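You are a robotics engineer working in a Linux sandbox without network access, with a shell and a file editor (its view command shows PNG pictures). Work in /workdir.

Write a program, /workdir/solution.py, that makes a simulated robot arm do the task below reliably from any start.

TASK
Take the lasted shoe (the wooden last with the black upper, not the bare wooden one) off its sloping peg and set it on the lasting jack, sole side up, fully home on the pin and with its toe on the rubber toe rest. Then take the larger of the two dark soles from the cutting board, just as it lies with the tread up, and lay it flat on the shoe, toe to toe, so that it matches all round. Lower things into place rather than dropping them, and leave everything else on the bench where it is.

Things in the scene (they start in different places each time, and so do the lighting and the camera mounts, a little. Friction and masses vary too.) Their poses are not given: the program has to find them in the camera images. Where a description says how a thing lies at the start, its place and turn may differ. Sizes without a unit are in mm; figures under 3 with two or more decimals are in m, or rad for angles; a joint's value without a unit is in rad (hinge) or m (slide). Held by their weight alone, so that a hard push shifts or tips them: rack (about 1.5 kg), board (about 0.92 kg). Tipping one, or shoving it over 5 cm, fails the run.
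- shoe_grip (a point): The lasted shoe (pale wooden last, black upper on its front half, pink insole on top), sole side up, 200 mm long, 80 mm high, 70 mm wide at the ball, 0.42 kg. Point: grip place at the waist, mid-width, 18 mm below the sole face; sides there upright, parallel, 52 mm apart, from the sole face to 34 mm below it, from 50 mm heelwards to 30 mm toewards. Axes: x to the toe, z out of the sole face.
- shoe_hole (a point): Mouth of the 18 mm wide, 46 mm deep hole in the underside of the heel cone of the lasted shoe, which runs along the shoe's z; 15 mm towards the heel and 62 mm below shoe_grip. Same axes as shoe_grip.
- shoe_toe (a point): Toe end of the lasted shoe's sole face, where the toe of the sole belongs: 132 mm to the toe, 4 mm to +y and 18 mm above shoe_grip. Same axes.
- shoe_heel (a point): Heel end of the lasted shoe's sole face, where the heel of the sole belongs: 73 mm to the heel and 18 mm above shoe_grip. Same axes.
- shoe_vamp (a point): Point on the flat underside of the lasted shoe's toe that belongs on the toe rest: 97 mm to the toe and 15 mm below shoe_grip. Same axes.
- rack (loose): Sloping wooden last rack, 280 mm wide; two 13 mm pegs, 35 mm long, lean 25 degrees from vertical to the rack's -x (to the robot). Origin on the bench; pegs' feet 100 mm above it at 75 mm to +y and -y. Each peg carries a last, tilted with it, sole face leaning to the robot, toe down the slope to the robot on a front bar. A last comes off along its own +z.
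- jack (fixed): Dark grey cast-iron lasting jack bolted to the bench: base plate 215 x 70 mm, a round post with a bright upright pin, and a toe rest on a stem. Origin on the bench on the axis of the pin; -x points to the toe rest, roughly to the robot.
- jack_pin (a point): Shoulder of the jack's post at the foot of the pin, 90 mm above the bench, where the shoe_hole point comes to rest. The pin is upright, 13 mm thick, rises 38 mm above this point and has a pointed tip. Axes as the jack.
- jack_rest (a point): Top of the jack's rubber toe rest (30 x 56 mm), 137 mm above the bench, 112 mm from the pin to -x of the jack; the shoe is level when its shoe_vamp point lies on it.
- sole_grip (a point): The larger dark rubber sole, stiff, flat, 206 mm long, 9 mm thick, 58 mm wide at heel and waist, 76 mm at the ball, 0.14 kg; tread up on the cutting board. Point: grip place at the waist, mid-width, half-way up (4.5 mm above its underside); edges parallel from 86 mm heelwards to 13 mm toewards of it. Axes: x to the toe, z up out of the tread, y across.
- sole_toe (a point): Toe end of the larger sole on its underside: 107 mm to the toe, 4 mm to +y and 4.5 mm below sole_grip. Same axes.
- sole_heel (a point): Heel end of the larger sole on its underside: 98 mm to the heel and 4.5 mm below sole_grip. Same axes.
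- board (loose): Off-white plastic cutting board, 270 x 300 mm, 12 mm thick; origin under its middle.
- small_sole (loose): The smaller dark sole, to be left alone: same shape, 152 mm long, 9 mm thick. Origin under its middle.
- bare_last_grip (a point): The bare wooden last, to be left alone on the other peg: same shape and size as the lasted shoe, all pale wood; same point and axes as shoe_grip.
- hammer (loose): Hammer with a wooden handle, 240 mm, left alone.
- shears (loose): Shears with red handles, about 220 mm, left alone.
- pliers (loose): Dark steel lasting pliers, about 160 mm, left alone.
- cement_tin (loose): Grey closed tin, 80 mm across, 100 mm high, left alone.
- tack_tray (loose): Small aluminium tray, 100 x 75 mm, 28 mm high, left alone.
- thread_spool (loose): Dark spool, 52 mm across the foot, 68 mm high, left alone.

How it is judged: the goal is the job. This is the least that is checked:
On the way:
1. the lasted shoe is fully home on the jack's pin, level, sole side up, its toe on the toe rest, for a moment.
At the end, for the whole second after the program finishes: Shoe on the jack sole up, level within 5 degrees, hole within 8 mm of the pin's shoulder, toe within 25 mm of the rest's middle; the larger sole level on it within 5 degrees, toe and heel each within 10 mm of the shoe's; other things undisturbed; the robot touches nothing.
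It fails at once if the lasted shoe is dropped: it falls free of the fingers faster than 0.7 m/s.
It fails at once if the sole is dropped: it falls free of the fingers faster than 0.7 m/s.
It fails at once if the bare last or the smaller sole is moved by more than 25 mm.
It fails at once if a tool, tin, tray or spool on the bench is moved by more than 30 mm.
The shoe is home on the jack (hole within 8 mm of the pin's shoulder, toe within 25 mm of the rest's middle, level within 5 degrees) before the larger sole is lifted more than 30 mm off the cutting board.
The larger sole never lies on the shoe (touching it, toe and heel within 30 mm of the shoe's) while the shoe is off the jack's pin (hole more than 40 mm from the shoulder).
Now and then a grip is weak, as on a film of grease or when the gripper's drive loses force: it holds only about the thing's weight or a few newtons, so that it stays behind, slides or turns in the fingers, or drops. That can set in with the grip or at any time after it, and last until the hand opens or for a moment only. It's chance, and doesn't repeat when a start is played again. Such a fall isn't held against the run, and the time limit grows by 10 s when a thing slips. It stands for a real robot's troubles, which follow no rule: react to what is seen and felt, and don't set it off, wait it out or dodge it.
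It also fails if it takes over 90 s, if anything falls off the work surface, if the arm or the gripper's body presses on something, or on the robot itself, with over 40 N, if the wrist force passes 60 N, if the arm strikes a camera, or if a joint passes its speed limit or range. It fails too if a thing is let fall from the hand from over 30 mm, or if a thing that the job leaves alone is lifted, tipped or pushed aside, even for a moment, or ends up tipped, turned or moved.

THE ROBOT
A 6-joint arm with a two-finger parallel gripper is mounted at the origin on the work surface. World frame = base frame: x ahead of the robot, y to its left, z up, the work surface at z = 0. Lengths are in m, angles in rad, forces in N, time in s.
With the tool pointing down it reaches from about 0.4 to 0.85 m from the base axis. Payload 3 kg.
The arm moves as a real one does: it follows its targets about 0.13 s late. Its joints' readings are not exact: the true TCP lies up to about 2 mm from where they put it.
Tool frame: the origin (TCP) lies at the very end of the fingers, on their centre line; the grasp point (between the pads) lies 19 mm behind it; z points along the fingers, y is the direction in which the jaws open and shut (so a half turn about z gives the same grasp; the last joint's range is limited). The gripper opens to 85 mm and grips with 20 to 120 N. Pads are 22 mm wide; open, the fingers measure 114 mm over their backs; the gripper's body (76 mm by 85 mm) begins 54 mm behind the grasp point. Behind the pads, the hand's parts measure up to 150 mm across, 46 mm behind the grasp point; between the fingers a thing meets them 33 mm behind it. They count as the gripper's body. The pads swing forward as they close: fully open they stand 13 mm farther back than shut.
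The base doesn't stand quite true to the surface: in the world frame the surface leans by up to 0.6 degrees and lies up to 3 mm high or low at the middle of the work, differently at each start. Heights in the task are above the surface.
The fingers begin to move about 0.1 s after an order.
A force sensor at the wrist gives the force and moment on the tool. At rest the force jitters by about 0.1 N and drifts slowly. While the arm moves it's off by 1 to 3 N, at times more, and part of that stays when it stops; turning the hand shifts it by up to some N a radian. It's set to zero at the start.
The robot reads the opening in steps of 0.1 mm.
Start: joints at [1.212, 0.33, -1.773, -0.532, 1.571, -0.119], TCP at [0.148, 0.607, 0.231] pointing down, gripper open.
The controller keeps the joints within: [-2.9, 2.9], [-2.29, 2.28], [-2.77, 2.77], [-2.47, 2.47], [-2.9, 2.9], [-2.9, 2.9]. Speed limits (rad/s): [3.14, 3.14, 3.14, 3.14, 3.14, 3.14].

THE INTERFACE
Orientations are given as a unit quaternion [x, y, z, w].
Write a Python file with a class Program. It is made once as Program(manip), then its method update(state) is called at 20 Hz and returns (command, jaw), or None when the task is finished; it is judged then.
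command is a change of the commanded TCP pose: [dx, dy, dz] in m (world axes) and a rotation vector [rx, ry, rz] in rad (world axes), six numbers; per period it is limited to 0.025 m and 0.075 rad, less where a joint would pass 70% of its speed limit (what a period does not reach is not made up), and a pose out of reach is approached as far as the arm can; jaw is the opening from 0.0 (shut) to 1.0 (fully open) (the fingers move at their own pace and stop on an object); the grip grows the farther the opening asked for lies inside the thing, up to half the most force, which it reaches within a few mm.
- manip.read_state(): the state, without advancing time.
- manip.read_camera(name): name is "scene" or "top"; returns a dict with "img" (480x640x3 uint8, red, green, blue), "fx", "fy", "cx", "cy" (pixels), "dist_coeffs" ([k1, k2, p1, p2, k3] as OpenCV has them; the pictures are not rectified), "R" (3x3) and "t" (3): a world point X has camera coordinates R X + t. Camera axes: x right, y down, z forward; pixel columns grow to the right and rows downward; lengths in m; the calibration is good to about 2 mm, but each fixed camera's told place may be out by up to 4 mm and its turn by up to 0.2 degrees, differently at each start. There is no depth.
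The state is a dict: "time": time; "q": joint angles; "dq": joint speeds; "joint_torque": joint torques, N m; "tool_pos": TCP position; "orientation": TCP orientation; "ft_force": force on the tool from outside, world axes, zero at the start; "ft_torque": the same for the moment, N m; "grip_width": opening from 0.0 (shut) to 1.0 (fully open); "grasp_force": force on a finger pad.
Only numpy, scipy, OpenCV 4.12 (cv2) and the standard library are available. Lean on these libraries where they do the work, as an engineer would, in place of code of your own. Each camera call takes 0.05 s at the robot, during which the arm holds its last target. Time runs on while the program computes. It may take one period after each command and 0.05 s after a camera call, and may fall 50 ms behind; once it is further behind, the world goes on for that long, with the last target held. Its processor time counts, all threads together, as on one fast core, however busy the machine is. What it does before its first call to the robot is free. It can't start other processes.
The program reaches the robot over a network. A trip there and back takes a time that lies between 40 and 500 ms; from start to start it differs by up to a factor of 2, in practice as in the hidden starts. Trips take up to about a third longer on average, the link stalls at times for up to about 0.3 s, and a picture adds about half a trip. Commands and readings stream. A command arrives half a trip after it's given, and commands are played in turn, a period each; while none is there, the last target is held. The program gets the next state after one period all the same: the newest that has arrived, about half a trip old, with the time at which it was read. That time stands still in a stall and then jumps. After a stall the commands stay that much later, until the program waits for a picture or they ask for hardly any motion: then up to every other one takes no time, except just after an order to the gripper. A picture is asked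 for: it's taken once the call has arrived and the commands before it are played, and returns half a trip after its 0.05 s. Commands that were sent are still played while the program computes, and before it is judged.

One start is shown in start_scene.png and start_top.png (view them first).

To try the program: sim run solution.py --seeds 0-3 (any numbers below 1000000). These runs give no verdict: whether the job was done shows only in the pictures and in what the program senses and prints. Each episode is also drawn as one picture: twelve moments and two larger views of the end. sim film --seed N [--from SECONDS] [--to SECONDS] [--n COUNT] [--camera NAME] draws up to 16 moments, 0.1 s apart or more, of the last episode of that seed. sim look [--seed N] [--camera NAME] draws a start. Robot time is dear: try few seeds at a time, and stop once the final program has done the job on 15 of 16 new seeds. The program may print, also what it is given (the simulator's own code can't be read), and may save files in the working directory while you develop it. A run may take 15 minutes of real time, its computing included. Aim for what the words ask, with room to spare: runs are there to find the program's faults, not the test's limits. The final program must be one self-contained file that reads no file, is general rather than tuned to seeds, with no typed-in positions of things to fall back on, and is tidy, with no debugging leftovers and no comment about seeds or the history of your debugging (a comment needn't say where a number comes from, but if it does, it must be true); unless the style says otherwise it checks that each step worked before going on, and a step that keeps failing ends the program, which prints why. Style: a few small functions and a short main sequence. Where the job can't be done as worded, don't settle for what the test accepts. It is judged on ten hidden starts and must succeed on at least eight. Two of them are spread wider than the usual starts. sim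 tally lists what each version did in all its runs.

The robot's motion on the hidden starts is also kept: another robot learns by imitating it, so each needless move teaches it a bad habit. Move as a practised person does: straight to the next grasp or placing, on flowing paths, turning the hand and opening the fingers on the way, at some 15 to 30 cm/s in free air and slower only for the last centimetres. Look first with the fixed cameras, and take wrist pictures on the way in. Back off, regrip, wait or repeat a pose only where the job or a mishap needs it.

View /workdir/start_scene.png

View /workdir/start_top.png

```bash
cd /workdir; ls -la; sim --help; sim run --help; sim look --help; sim film --help; nproc; python3 -c "import sys,scipy,numpy;print(sys.version,scipy.__version__,numpy.__version__)"; pip list 2>/dev/null
```

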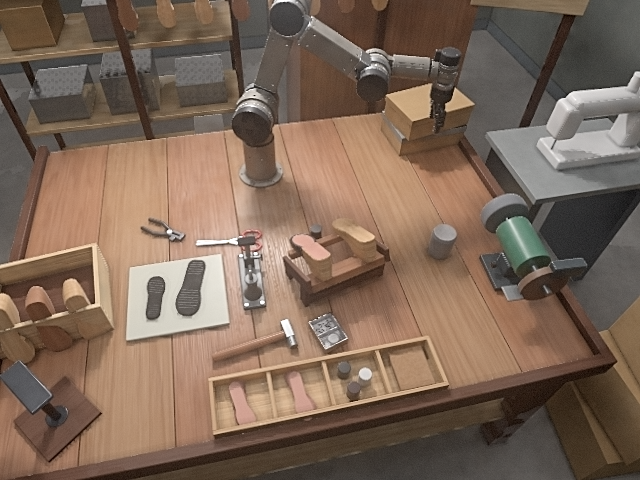

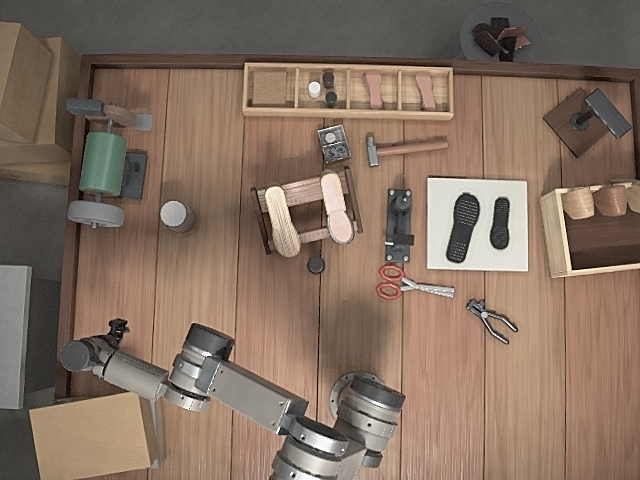

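```text
total 928
drwxr-xr-x  3 agent agent   4096 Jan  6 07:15 .
drwxr-xr-x 23 root  root    4096 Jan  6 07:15 ..
drwxr-xr-x  2 agent agent   4096 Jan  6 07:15 pics
-rw-r--r--  1 agent agent 473053 Jan  1  1970 start_scene.png
-rw-r--r--  1 agent agent 460246 Jan  1  1970 start_top.png
usage: sim [-h] {run,look,film,tally} ...

positional arguments:
  {run,look,film,tally}

options:
  -h, --help            show this help message and exit
usage: sim run [-h] [--seeds SEEDS] [--film] program

positional arguments:
  program

options:
  -h, --help     show this help message and exit
  --seeds SEEDS
  --film
usage: sim look [-h] [--seed SEED] [--camera CAMERA]

options:
  -h, --help       show this help message and exit
  --seed SEED
  --camera CAMERA
usage: sim film [-h] [--seed SEED] [--from START] [--to STOP] [--n N]
                [--camera CAMERA]

options:
  -h, --help       show this help message and exit
  --seed SEED
  --from START
  --to STOP
  --n N
  --camera CAMERA
4
3.13.15 (main, Aug  5 2026, 12:25:43) [GCC 15.3.0] 1.16.1 2.3.5
```

```bash
cd /workdir; mkdir -p data; cat > probe.py <<'E'
import numpy as np, pickle, os, time
class Program:
    def __init__(s, m):
        s.m=m
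    def update(s, st):
        d={'st':st}
        for n in ('top','scene'):
            d[n]=s.m.read_camera(n); print(s.m.read_state()['time'])
        d['top2']=s.m.read_camera('top')
        k=len([f for f in os.listdir('/workdir/data') if f.endswith('.pkl')])
        name='/workdir/data/p_%d.pkl'%time.time_ns()
        pickle.dump(d,open(name,'wb')); print(name)
        if k<1: print(st,{n:{a:b for a,b in d[n].items() if a!='img'} for n in ('top','scene')})
        return None
E
time sim run probe.py --seeds 0-3; ls data pics; sim tally
```

```text
seed 0: ran (2.0 s)
  peaks (forces smoothed over 0.04 s; joint_speed as a share of its limit): {'wrist_N': 0.03, 'joint_speed': 0.0}
  printed:
    0.175
    0.4083
    /workdir/data/p_1799219745618956057.pkl
seed 1: ran (1.94 s)
  peaks (forces smoothed over 0.04 s; joint_speed as a share of its limit): {'wrist_N': 0.02, 'joint_speed': 0.0}
  printed:
    0.1583
    0.3833
    /workdir/data/p_1799219745558195623.pkl
seed 2: ran (2.24 s)
  peaks (forces smoothed over 0.04 s; joint_speed as a share of its limit): {'wrist_N': 0.02, 'joint_speed': 0.0}
  printed:
    0.2167
    0.55
    /workdir/data/p_1799219745921683423.pkl
seed 3: ran (2.02 s)
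  peaks (forces smoothed over 0.04 s; joint_speed as a share of its limit): {'wrist_N': 0.02, 'joint_speed': 0.0}
  printed:
    0.175
    0.4167
    /workdir/data/p_1799219745531153774.pkl
    {'time': 0.0, 'q': array([ 1.21182081,  0.33038584, -1.77328044, -0.53167161,  1.57080049,
           -0.11900003]), 'dq': array([-0.00019989,  0.00037432,  0.00011322,  0.00053164,  0.00040239,
           -0.00030736]), 'joint_torque': array([ 3.60000070e-01, -4.96251642e+01,  2.80142027e+01, -5.63137762e+00,
            2.23440344e-02, -4.34722098e-03]), 'tool_pos': array([0.1484729 , 0.60686172, 0.2307285 ]), 'orientation': array([ 7.86663324e-01,  6.17381937e-01, -5.13012102e-04,  3.09565569e-04]), 'ft_force': array([0., 0., 0.]), 'ft_torque': array([-0.00779401,  0.00122076,  0.00594157]), 'grasp_force': 0.0, 'grip_width': 1.0001405152224825} {'top': {'fx': 582.4219952012903, 'fy': 582.4219952012903, 'cx': 322.41750412960965, 'cy': 239.19773328292652, 'dist_coeffs': array([-0.10978627,  0.        ,  0.        ,  0.        ,  0.        ]), 'R': array([[ 0.02328332, -0.99969897, -0.00773706],
           [-0.99246881, -0.02218254, -0.12047241],
           [ 0.12026451,  0.01048379, -0.99268653]]), 't': array([0.10846955, 0.45912524, 1.66299922])}, 'scene': {'fx': 473.21966510730687, 'fy': 473.21966510730687, 'cx': 312.7884437602706, 'cy': 233.76552739931824, 'dist_coeffs': array([-0.05145433,  0.        ,  0.        ,  0.        ,  0.        ]), 'R': array([[ 2.52543370e-01,  9.67585445e-01,  5.02461062e-04],
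           [ 7.34976416e-01, -1.91493759e-01, -6.50491974e-01],
           [-6.29310348e-01,  1.64646732e-01, -7.59512962e-01]]), 't': array([-0.2065349 , -0.24683802,  1.84450119])}}
4 run
data:
p_1799219745531153774.pkl
p_1799219745558195623.pkl
p_1799219745618956057.pkl
p_1799219745921683423.pkl

pics:
version 1, probe.py: 4 runs, on seeds 0-3; peak wrist force 0 N, highest fall 0 mm, largest shift of a thing to be left alone 0 mm
The program as it stands hasn't run.

real	0m7.815s
user	0m0.022s
sys	0m0.012s
```

```bash
cd /workdir; mv data/p_1799219745618956057.pkl data/s0.pkl; mv data/p_1799219745558195623.pkl data/s1.pkl; mv data/p_1799219745921683423.pkl data/s2.pkl; mv data/p_1799219745531153774.pkl data/s3.pkl
cat > ren.py <<'E'
import sys,re,os
pre=sys.argv[1] if len(sys.argv)>1 else 's'
for l in sys.stdin:
    m=re.match(r'seed (\d+)',l)
    if m: s=m.group(1)
    m=re.search(r'(/workdir/data/p_\d+.pkl)',l)
    if m: os.rename(m.group(1),f'/workdir/data/{pre}{s}.pkl')
    else: print(l,end='')
E
sim run probe.py --seeds 4-19 | python3 ren.py | grep -v -e peaks -e printed | tr '\n' ' '
cat > mont.py <<'E'
import pickle,cv2,numpy as np
for cam,(x0,x1,y0,y1) in (('top',(150,600,100,340)),('scene',(70,520,160,400))):
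    ims=[pickle.load(open(f'data/s{i}.pkl','rb'))[cam]['img'][y0:y1,x0:x1,::-1] for i in range(20)]
    cv2.imwrite(f'm_{cam}.png',np.vstack([np.hstack(ims[i:i+4]) for i in range(0,20,4)]))
E
python3 mont.py
```

View /workdir/m_top.png

View /workdir/m_scene.png

```text
seed 4: ran (2.16 s)     0.2083     0.4917 seed 5: ran (2.21 s)     0.2167     0.5167 seed 6: ran (2.29 s)     0.2333     0.575 seed 7: ran (2.37 s)     0.25     0.6 seed 8: ran (2.02 s)     0.1917     0.4333 seed 9: ran (2.08 s)     0.2     0.45 seed 10: ran (2.0 s)     0.175     0.4 seed 11: ran (2.04 s)     0.1667     0.4083 seed 12: ran (2.38 s)     0.2333     0.6167 seed 13: ran (2.42 s)     0.2583     0.6333 seed 14: ran (1.98 s)     0.1583     0.3917 seed 15: ran (1.99 s)     0.175     0.3917 seed 16: ran (2.13 s)     0.2083     0.475 seed 17: ran (1.95 s)     0.1667     0.3667 seed 18: ran (2.41 s)     0.2667     0.625 seed 19: ran (2.37 s)     0.2667     0.6167 16 run
```

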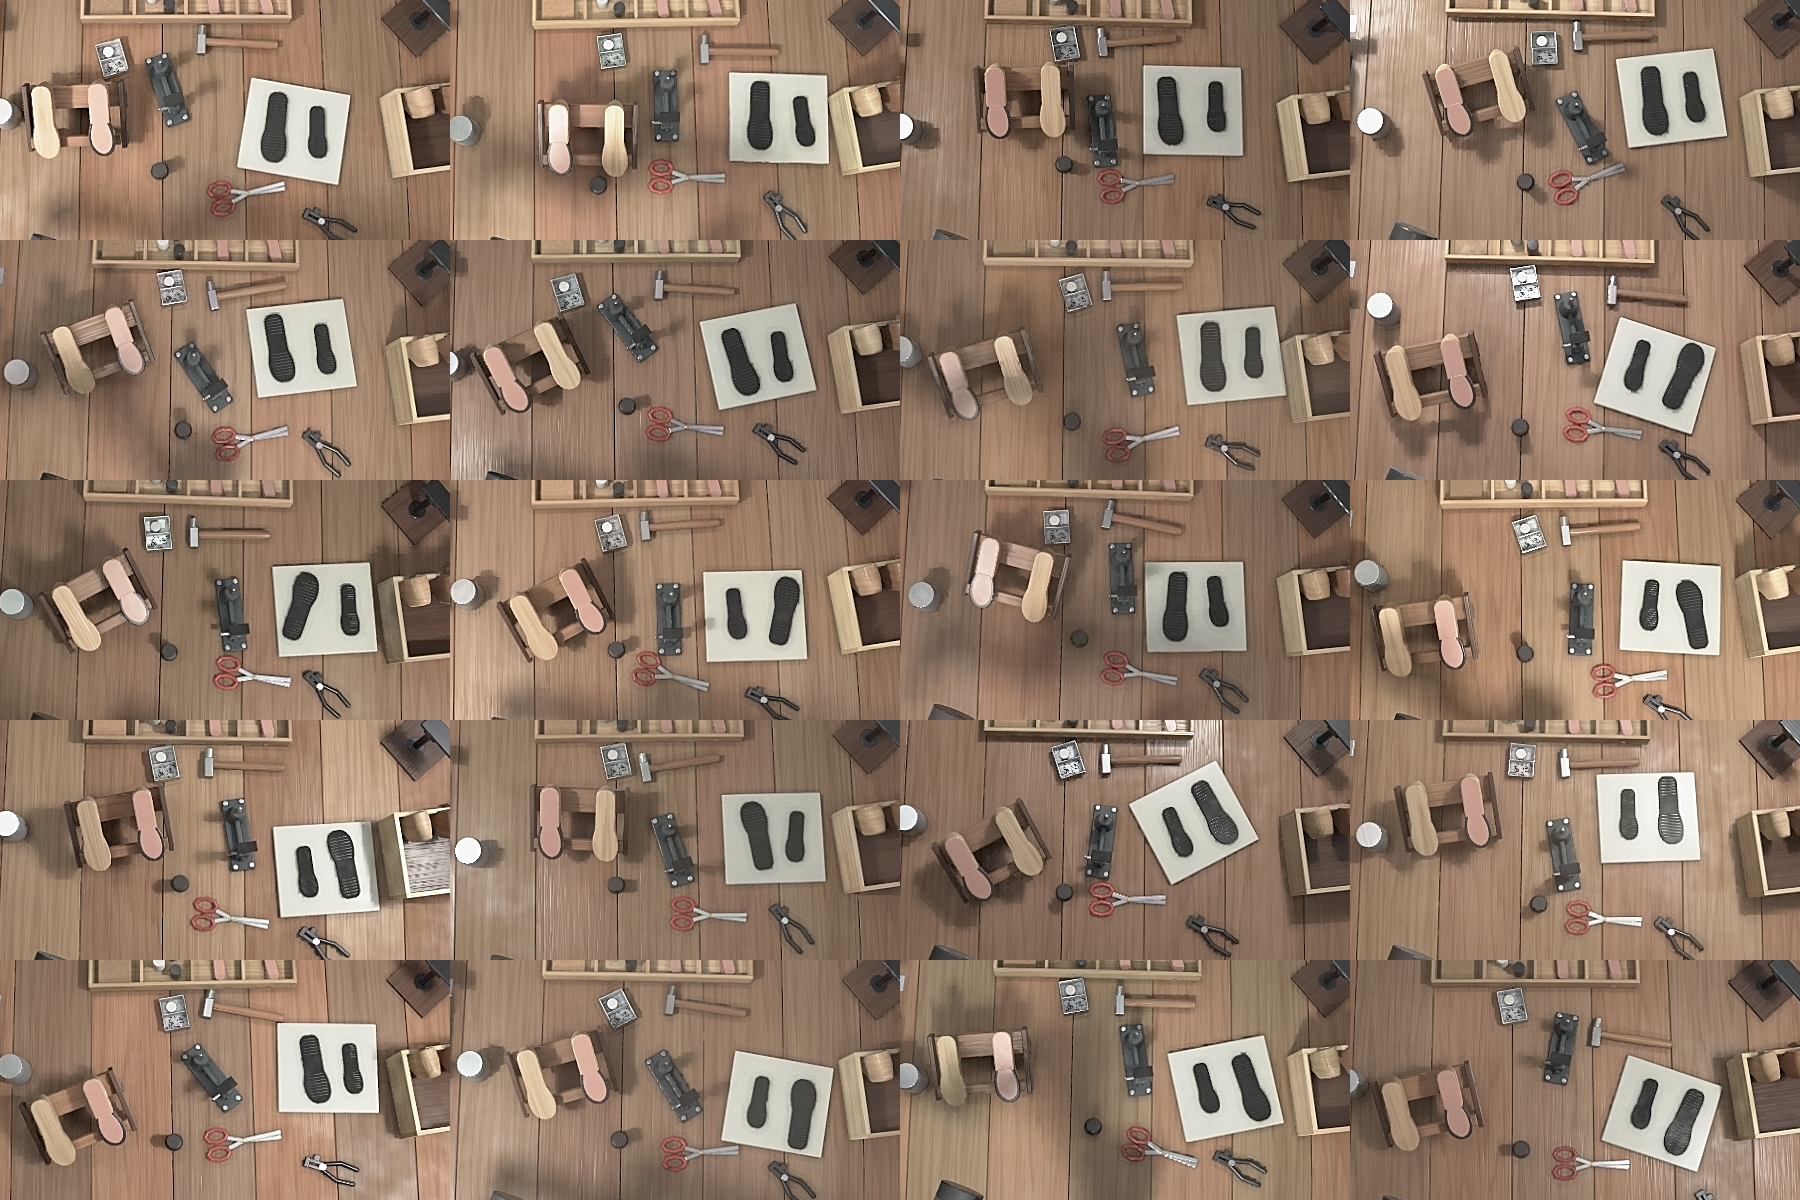

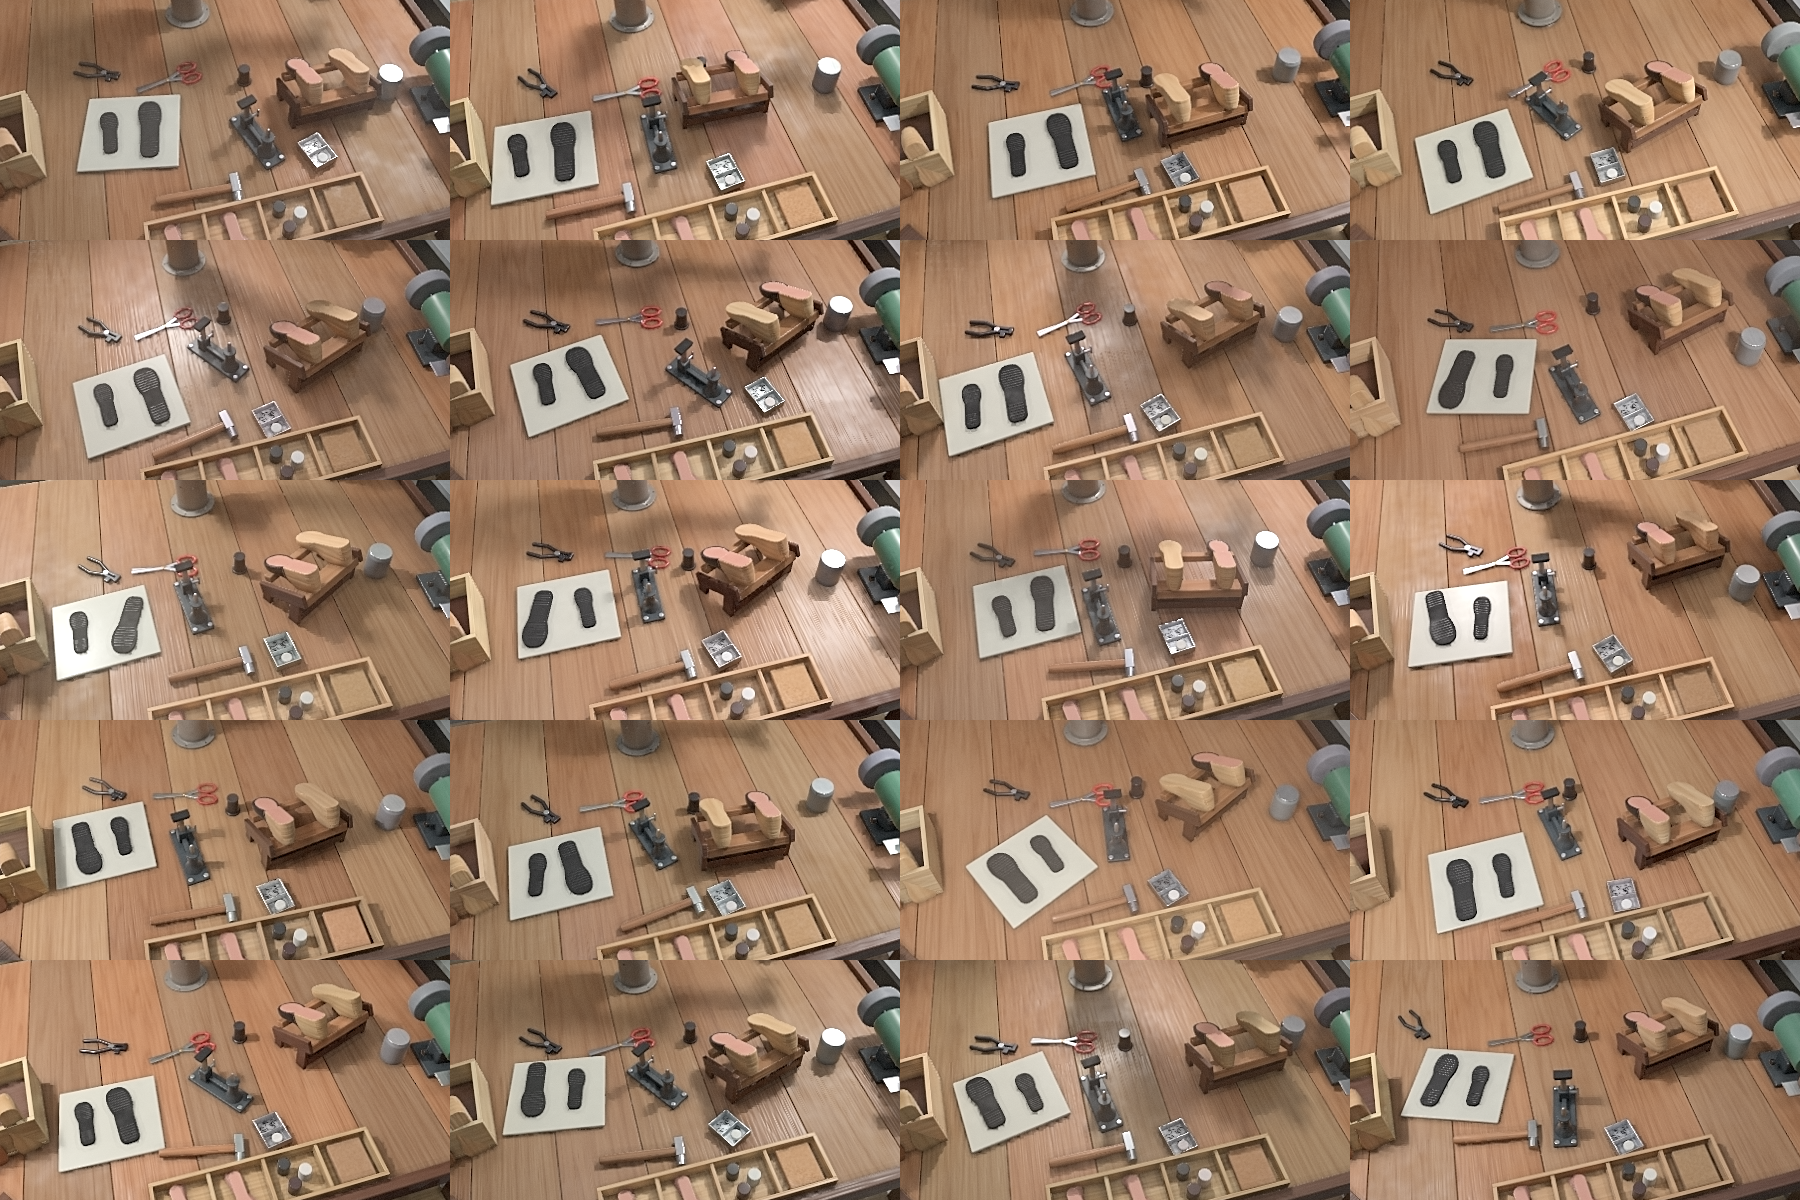

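```bash
cd /workdir; cat > lib.py <<'E'
import pickle,cv2,numpy as np
def load(i,p='s'): return pickle.load(open(f'/workdir/data/{p}{i}.pkl','rb'))
def proj(c,X):
    X=np.asarray(X,float); P=X@c['R'].T+c['t']; p=P[...,:2]/P[...,2:]
    p=p*(1+c['dist_coeffs'][0]*(p**2).sum(-1,keepdims=True))
    return p*[c['fx'],c['fy']]+[c['cx'],c['cy']]
def ortho(c,z,x0,x1,y0,y1,res):
    xs=np.arange(x1,x0,-res); ys=np.arange(y1,y0,-res)
    X,Y=np.meshgrid(xs,ys,indexing='ij')
    uv=proj(c,np.dstack([X,Y,np.full_like(X,z)])).astype(np.float32)
    return cv2.remap(c['img'],uv[...,0],uv[...,1],cv2.INTER_CUBIC)
E
python3 -c "
from lib import *
for i in range(6):
  d=load(i)
  for n in ('top','scene'):
    c=d[n]; print(n,-c['R'].T@c['t'],c['fx'],c['dist_coeffs'])
  print(d['st']['tool_pos'], np.std(d['top']['img'].astype(float)-d['top2']['img']), np.abs(d['top']['R']-d['top2']['R']).max())
r=[]
for i in (0,1):
  d=load(i)
  a=d['top']['img'][130:290,160:520]; b=d['scene']['img'][195:355,130:490]
  r+=[cv2.resize(x,None,fx=5,fy=5,interpolation=cv2.INTER_CUBIC)[...,::-1] for x in (a,b)]
cv2.imwrite('a.png',np.vstack(r[:2]));cv2.imwrite('b.png',np.vstack(r[2:]))
"
```

View /workdir/a.png

View /workdir/b.png

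```text
top [0.26249669 0.0859124  1.68687597] 582.4219952012903 [-0.10978627  0.          0.          0.          0.        ]
scene [ 1.38832402 -0.14315157  1.24645663] 473.21966510730687 [-0.05145433  0.          0.          0.          0.        ]
[0.14835866 0.60689069 0.23073056] 3.165163939711092 0.0
top [0.26131785 0.10605531 1.70844152] 582.4219952012903 [-0.10978627  0.          0.          0.          0.        ]
scene [ 1.4000067  -0.15754814  1.20108682] 473.21966510730687 [-0.05145433  0.          0.          0.          0.        ]
[0.14827523 0.60690978 0.23072831] 3.1950948133871466 0.0
top [0.25383955 0.1111693  1.70910099] 582.4219952012903 [-0.10978627  0.          0.          0.          0.        ]
scene [ 1.40588126 -0.14021818  1.23245789] 473.21966510730687 [-0.05145433  0.          0.          0.          0.        ]
[0.1483821  0.60688447 0.23072895] 3.4699019116434755 0.0
top [0.25314216 0.10118693 1.70698808] 582.4219952012903 [-0.10978627  0.          0.          0.          0.        ]
scene [ 1.39434283 -0.15111887  1.24046019] 473.21966510730687 [-0.05145433  0.          0.          0.          0.        ]
[0.1484729  0.60686172 0.2307285 ] 3.2886053127158545 0.0
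top [0.25788484 0.095329   1.71535838] 582.4219952012903 [-0.10978627  0.          0.          0.          0.        ]
scene [ 1.41164448 -0.11969541  1.22990921] 473.21966510730687 [-0.05145433  0.          0.          0.          0.        ]
[0.14829656 0.60690412 0.23072788] 3.279527415282514 0.0
top [0.25640138 0.10302455 1.69745861] 582.4219952012903 [-0.10978627  0.          0.          0.          0.        ]
scene [ 1.39370803 -0.16025196  1.22873526] 473.21966510730687 [-0.05145433  0.          0.          0.          0.        ]
[0.14835019 0.6068928  0.2307303 ] 3.4428664371080386 0.0
```

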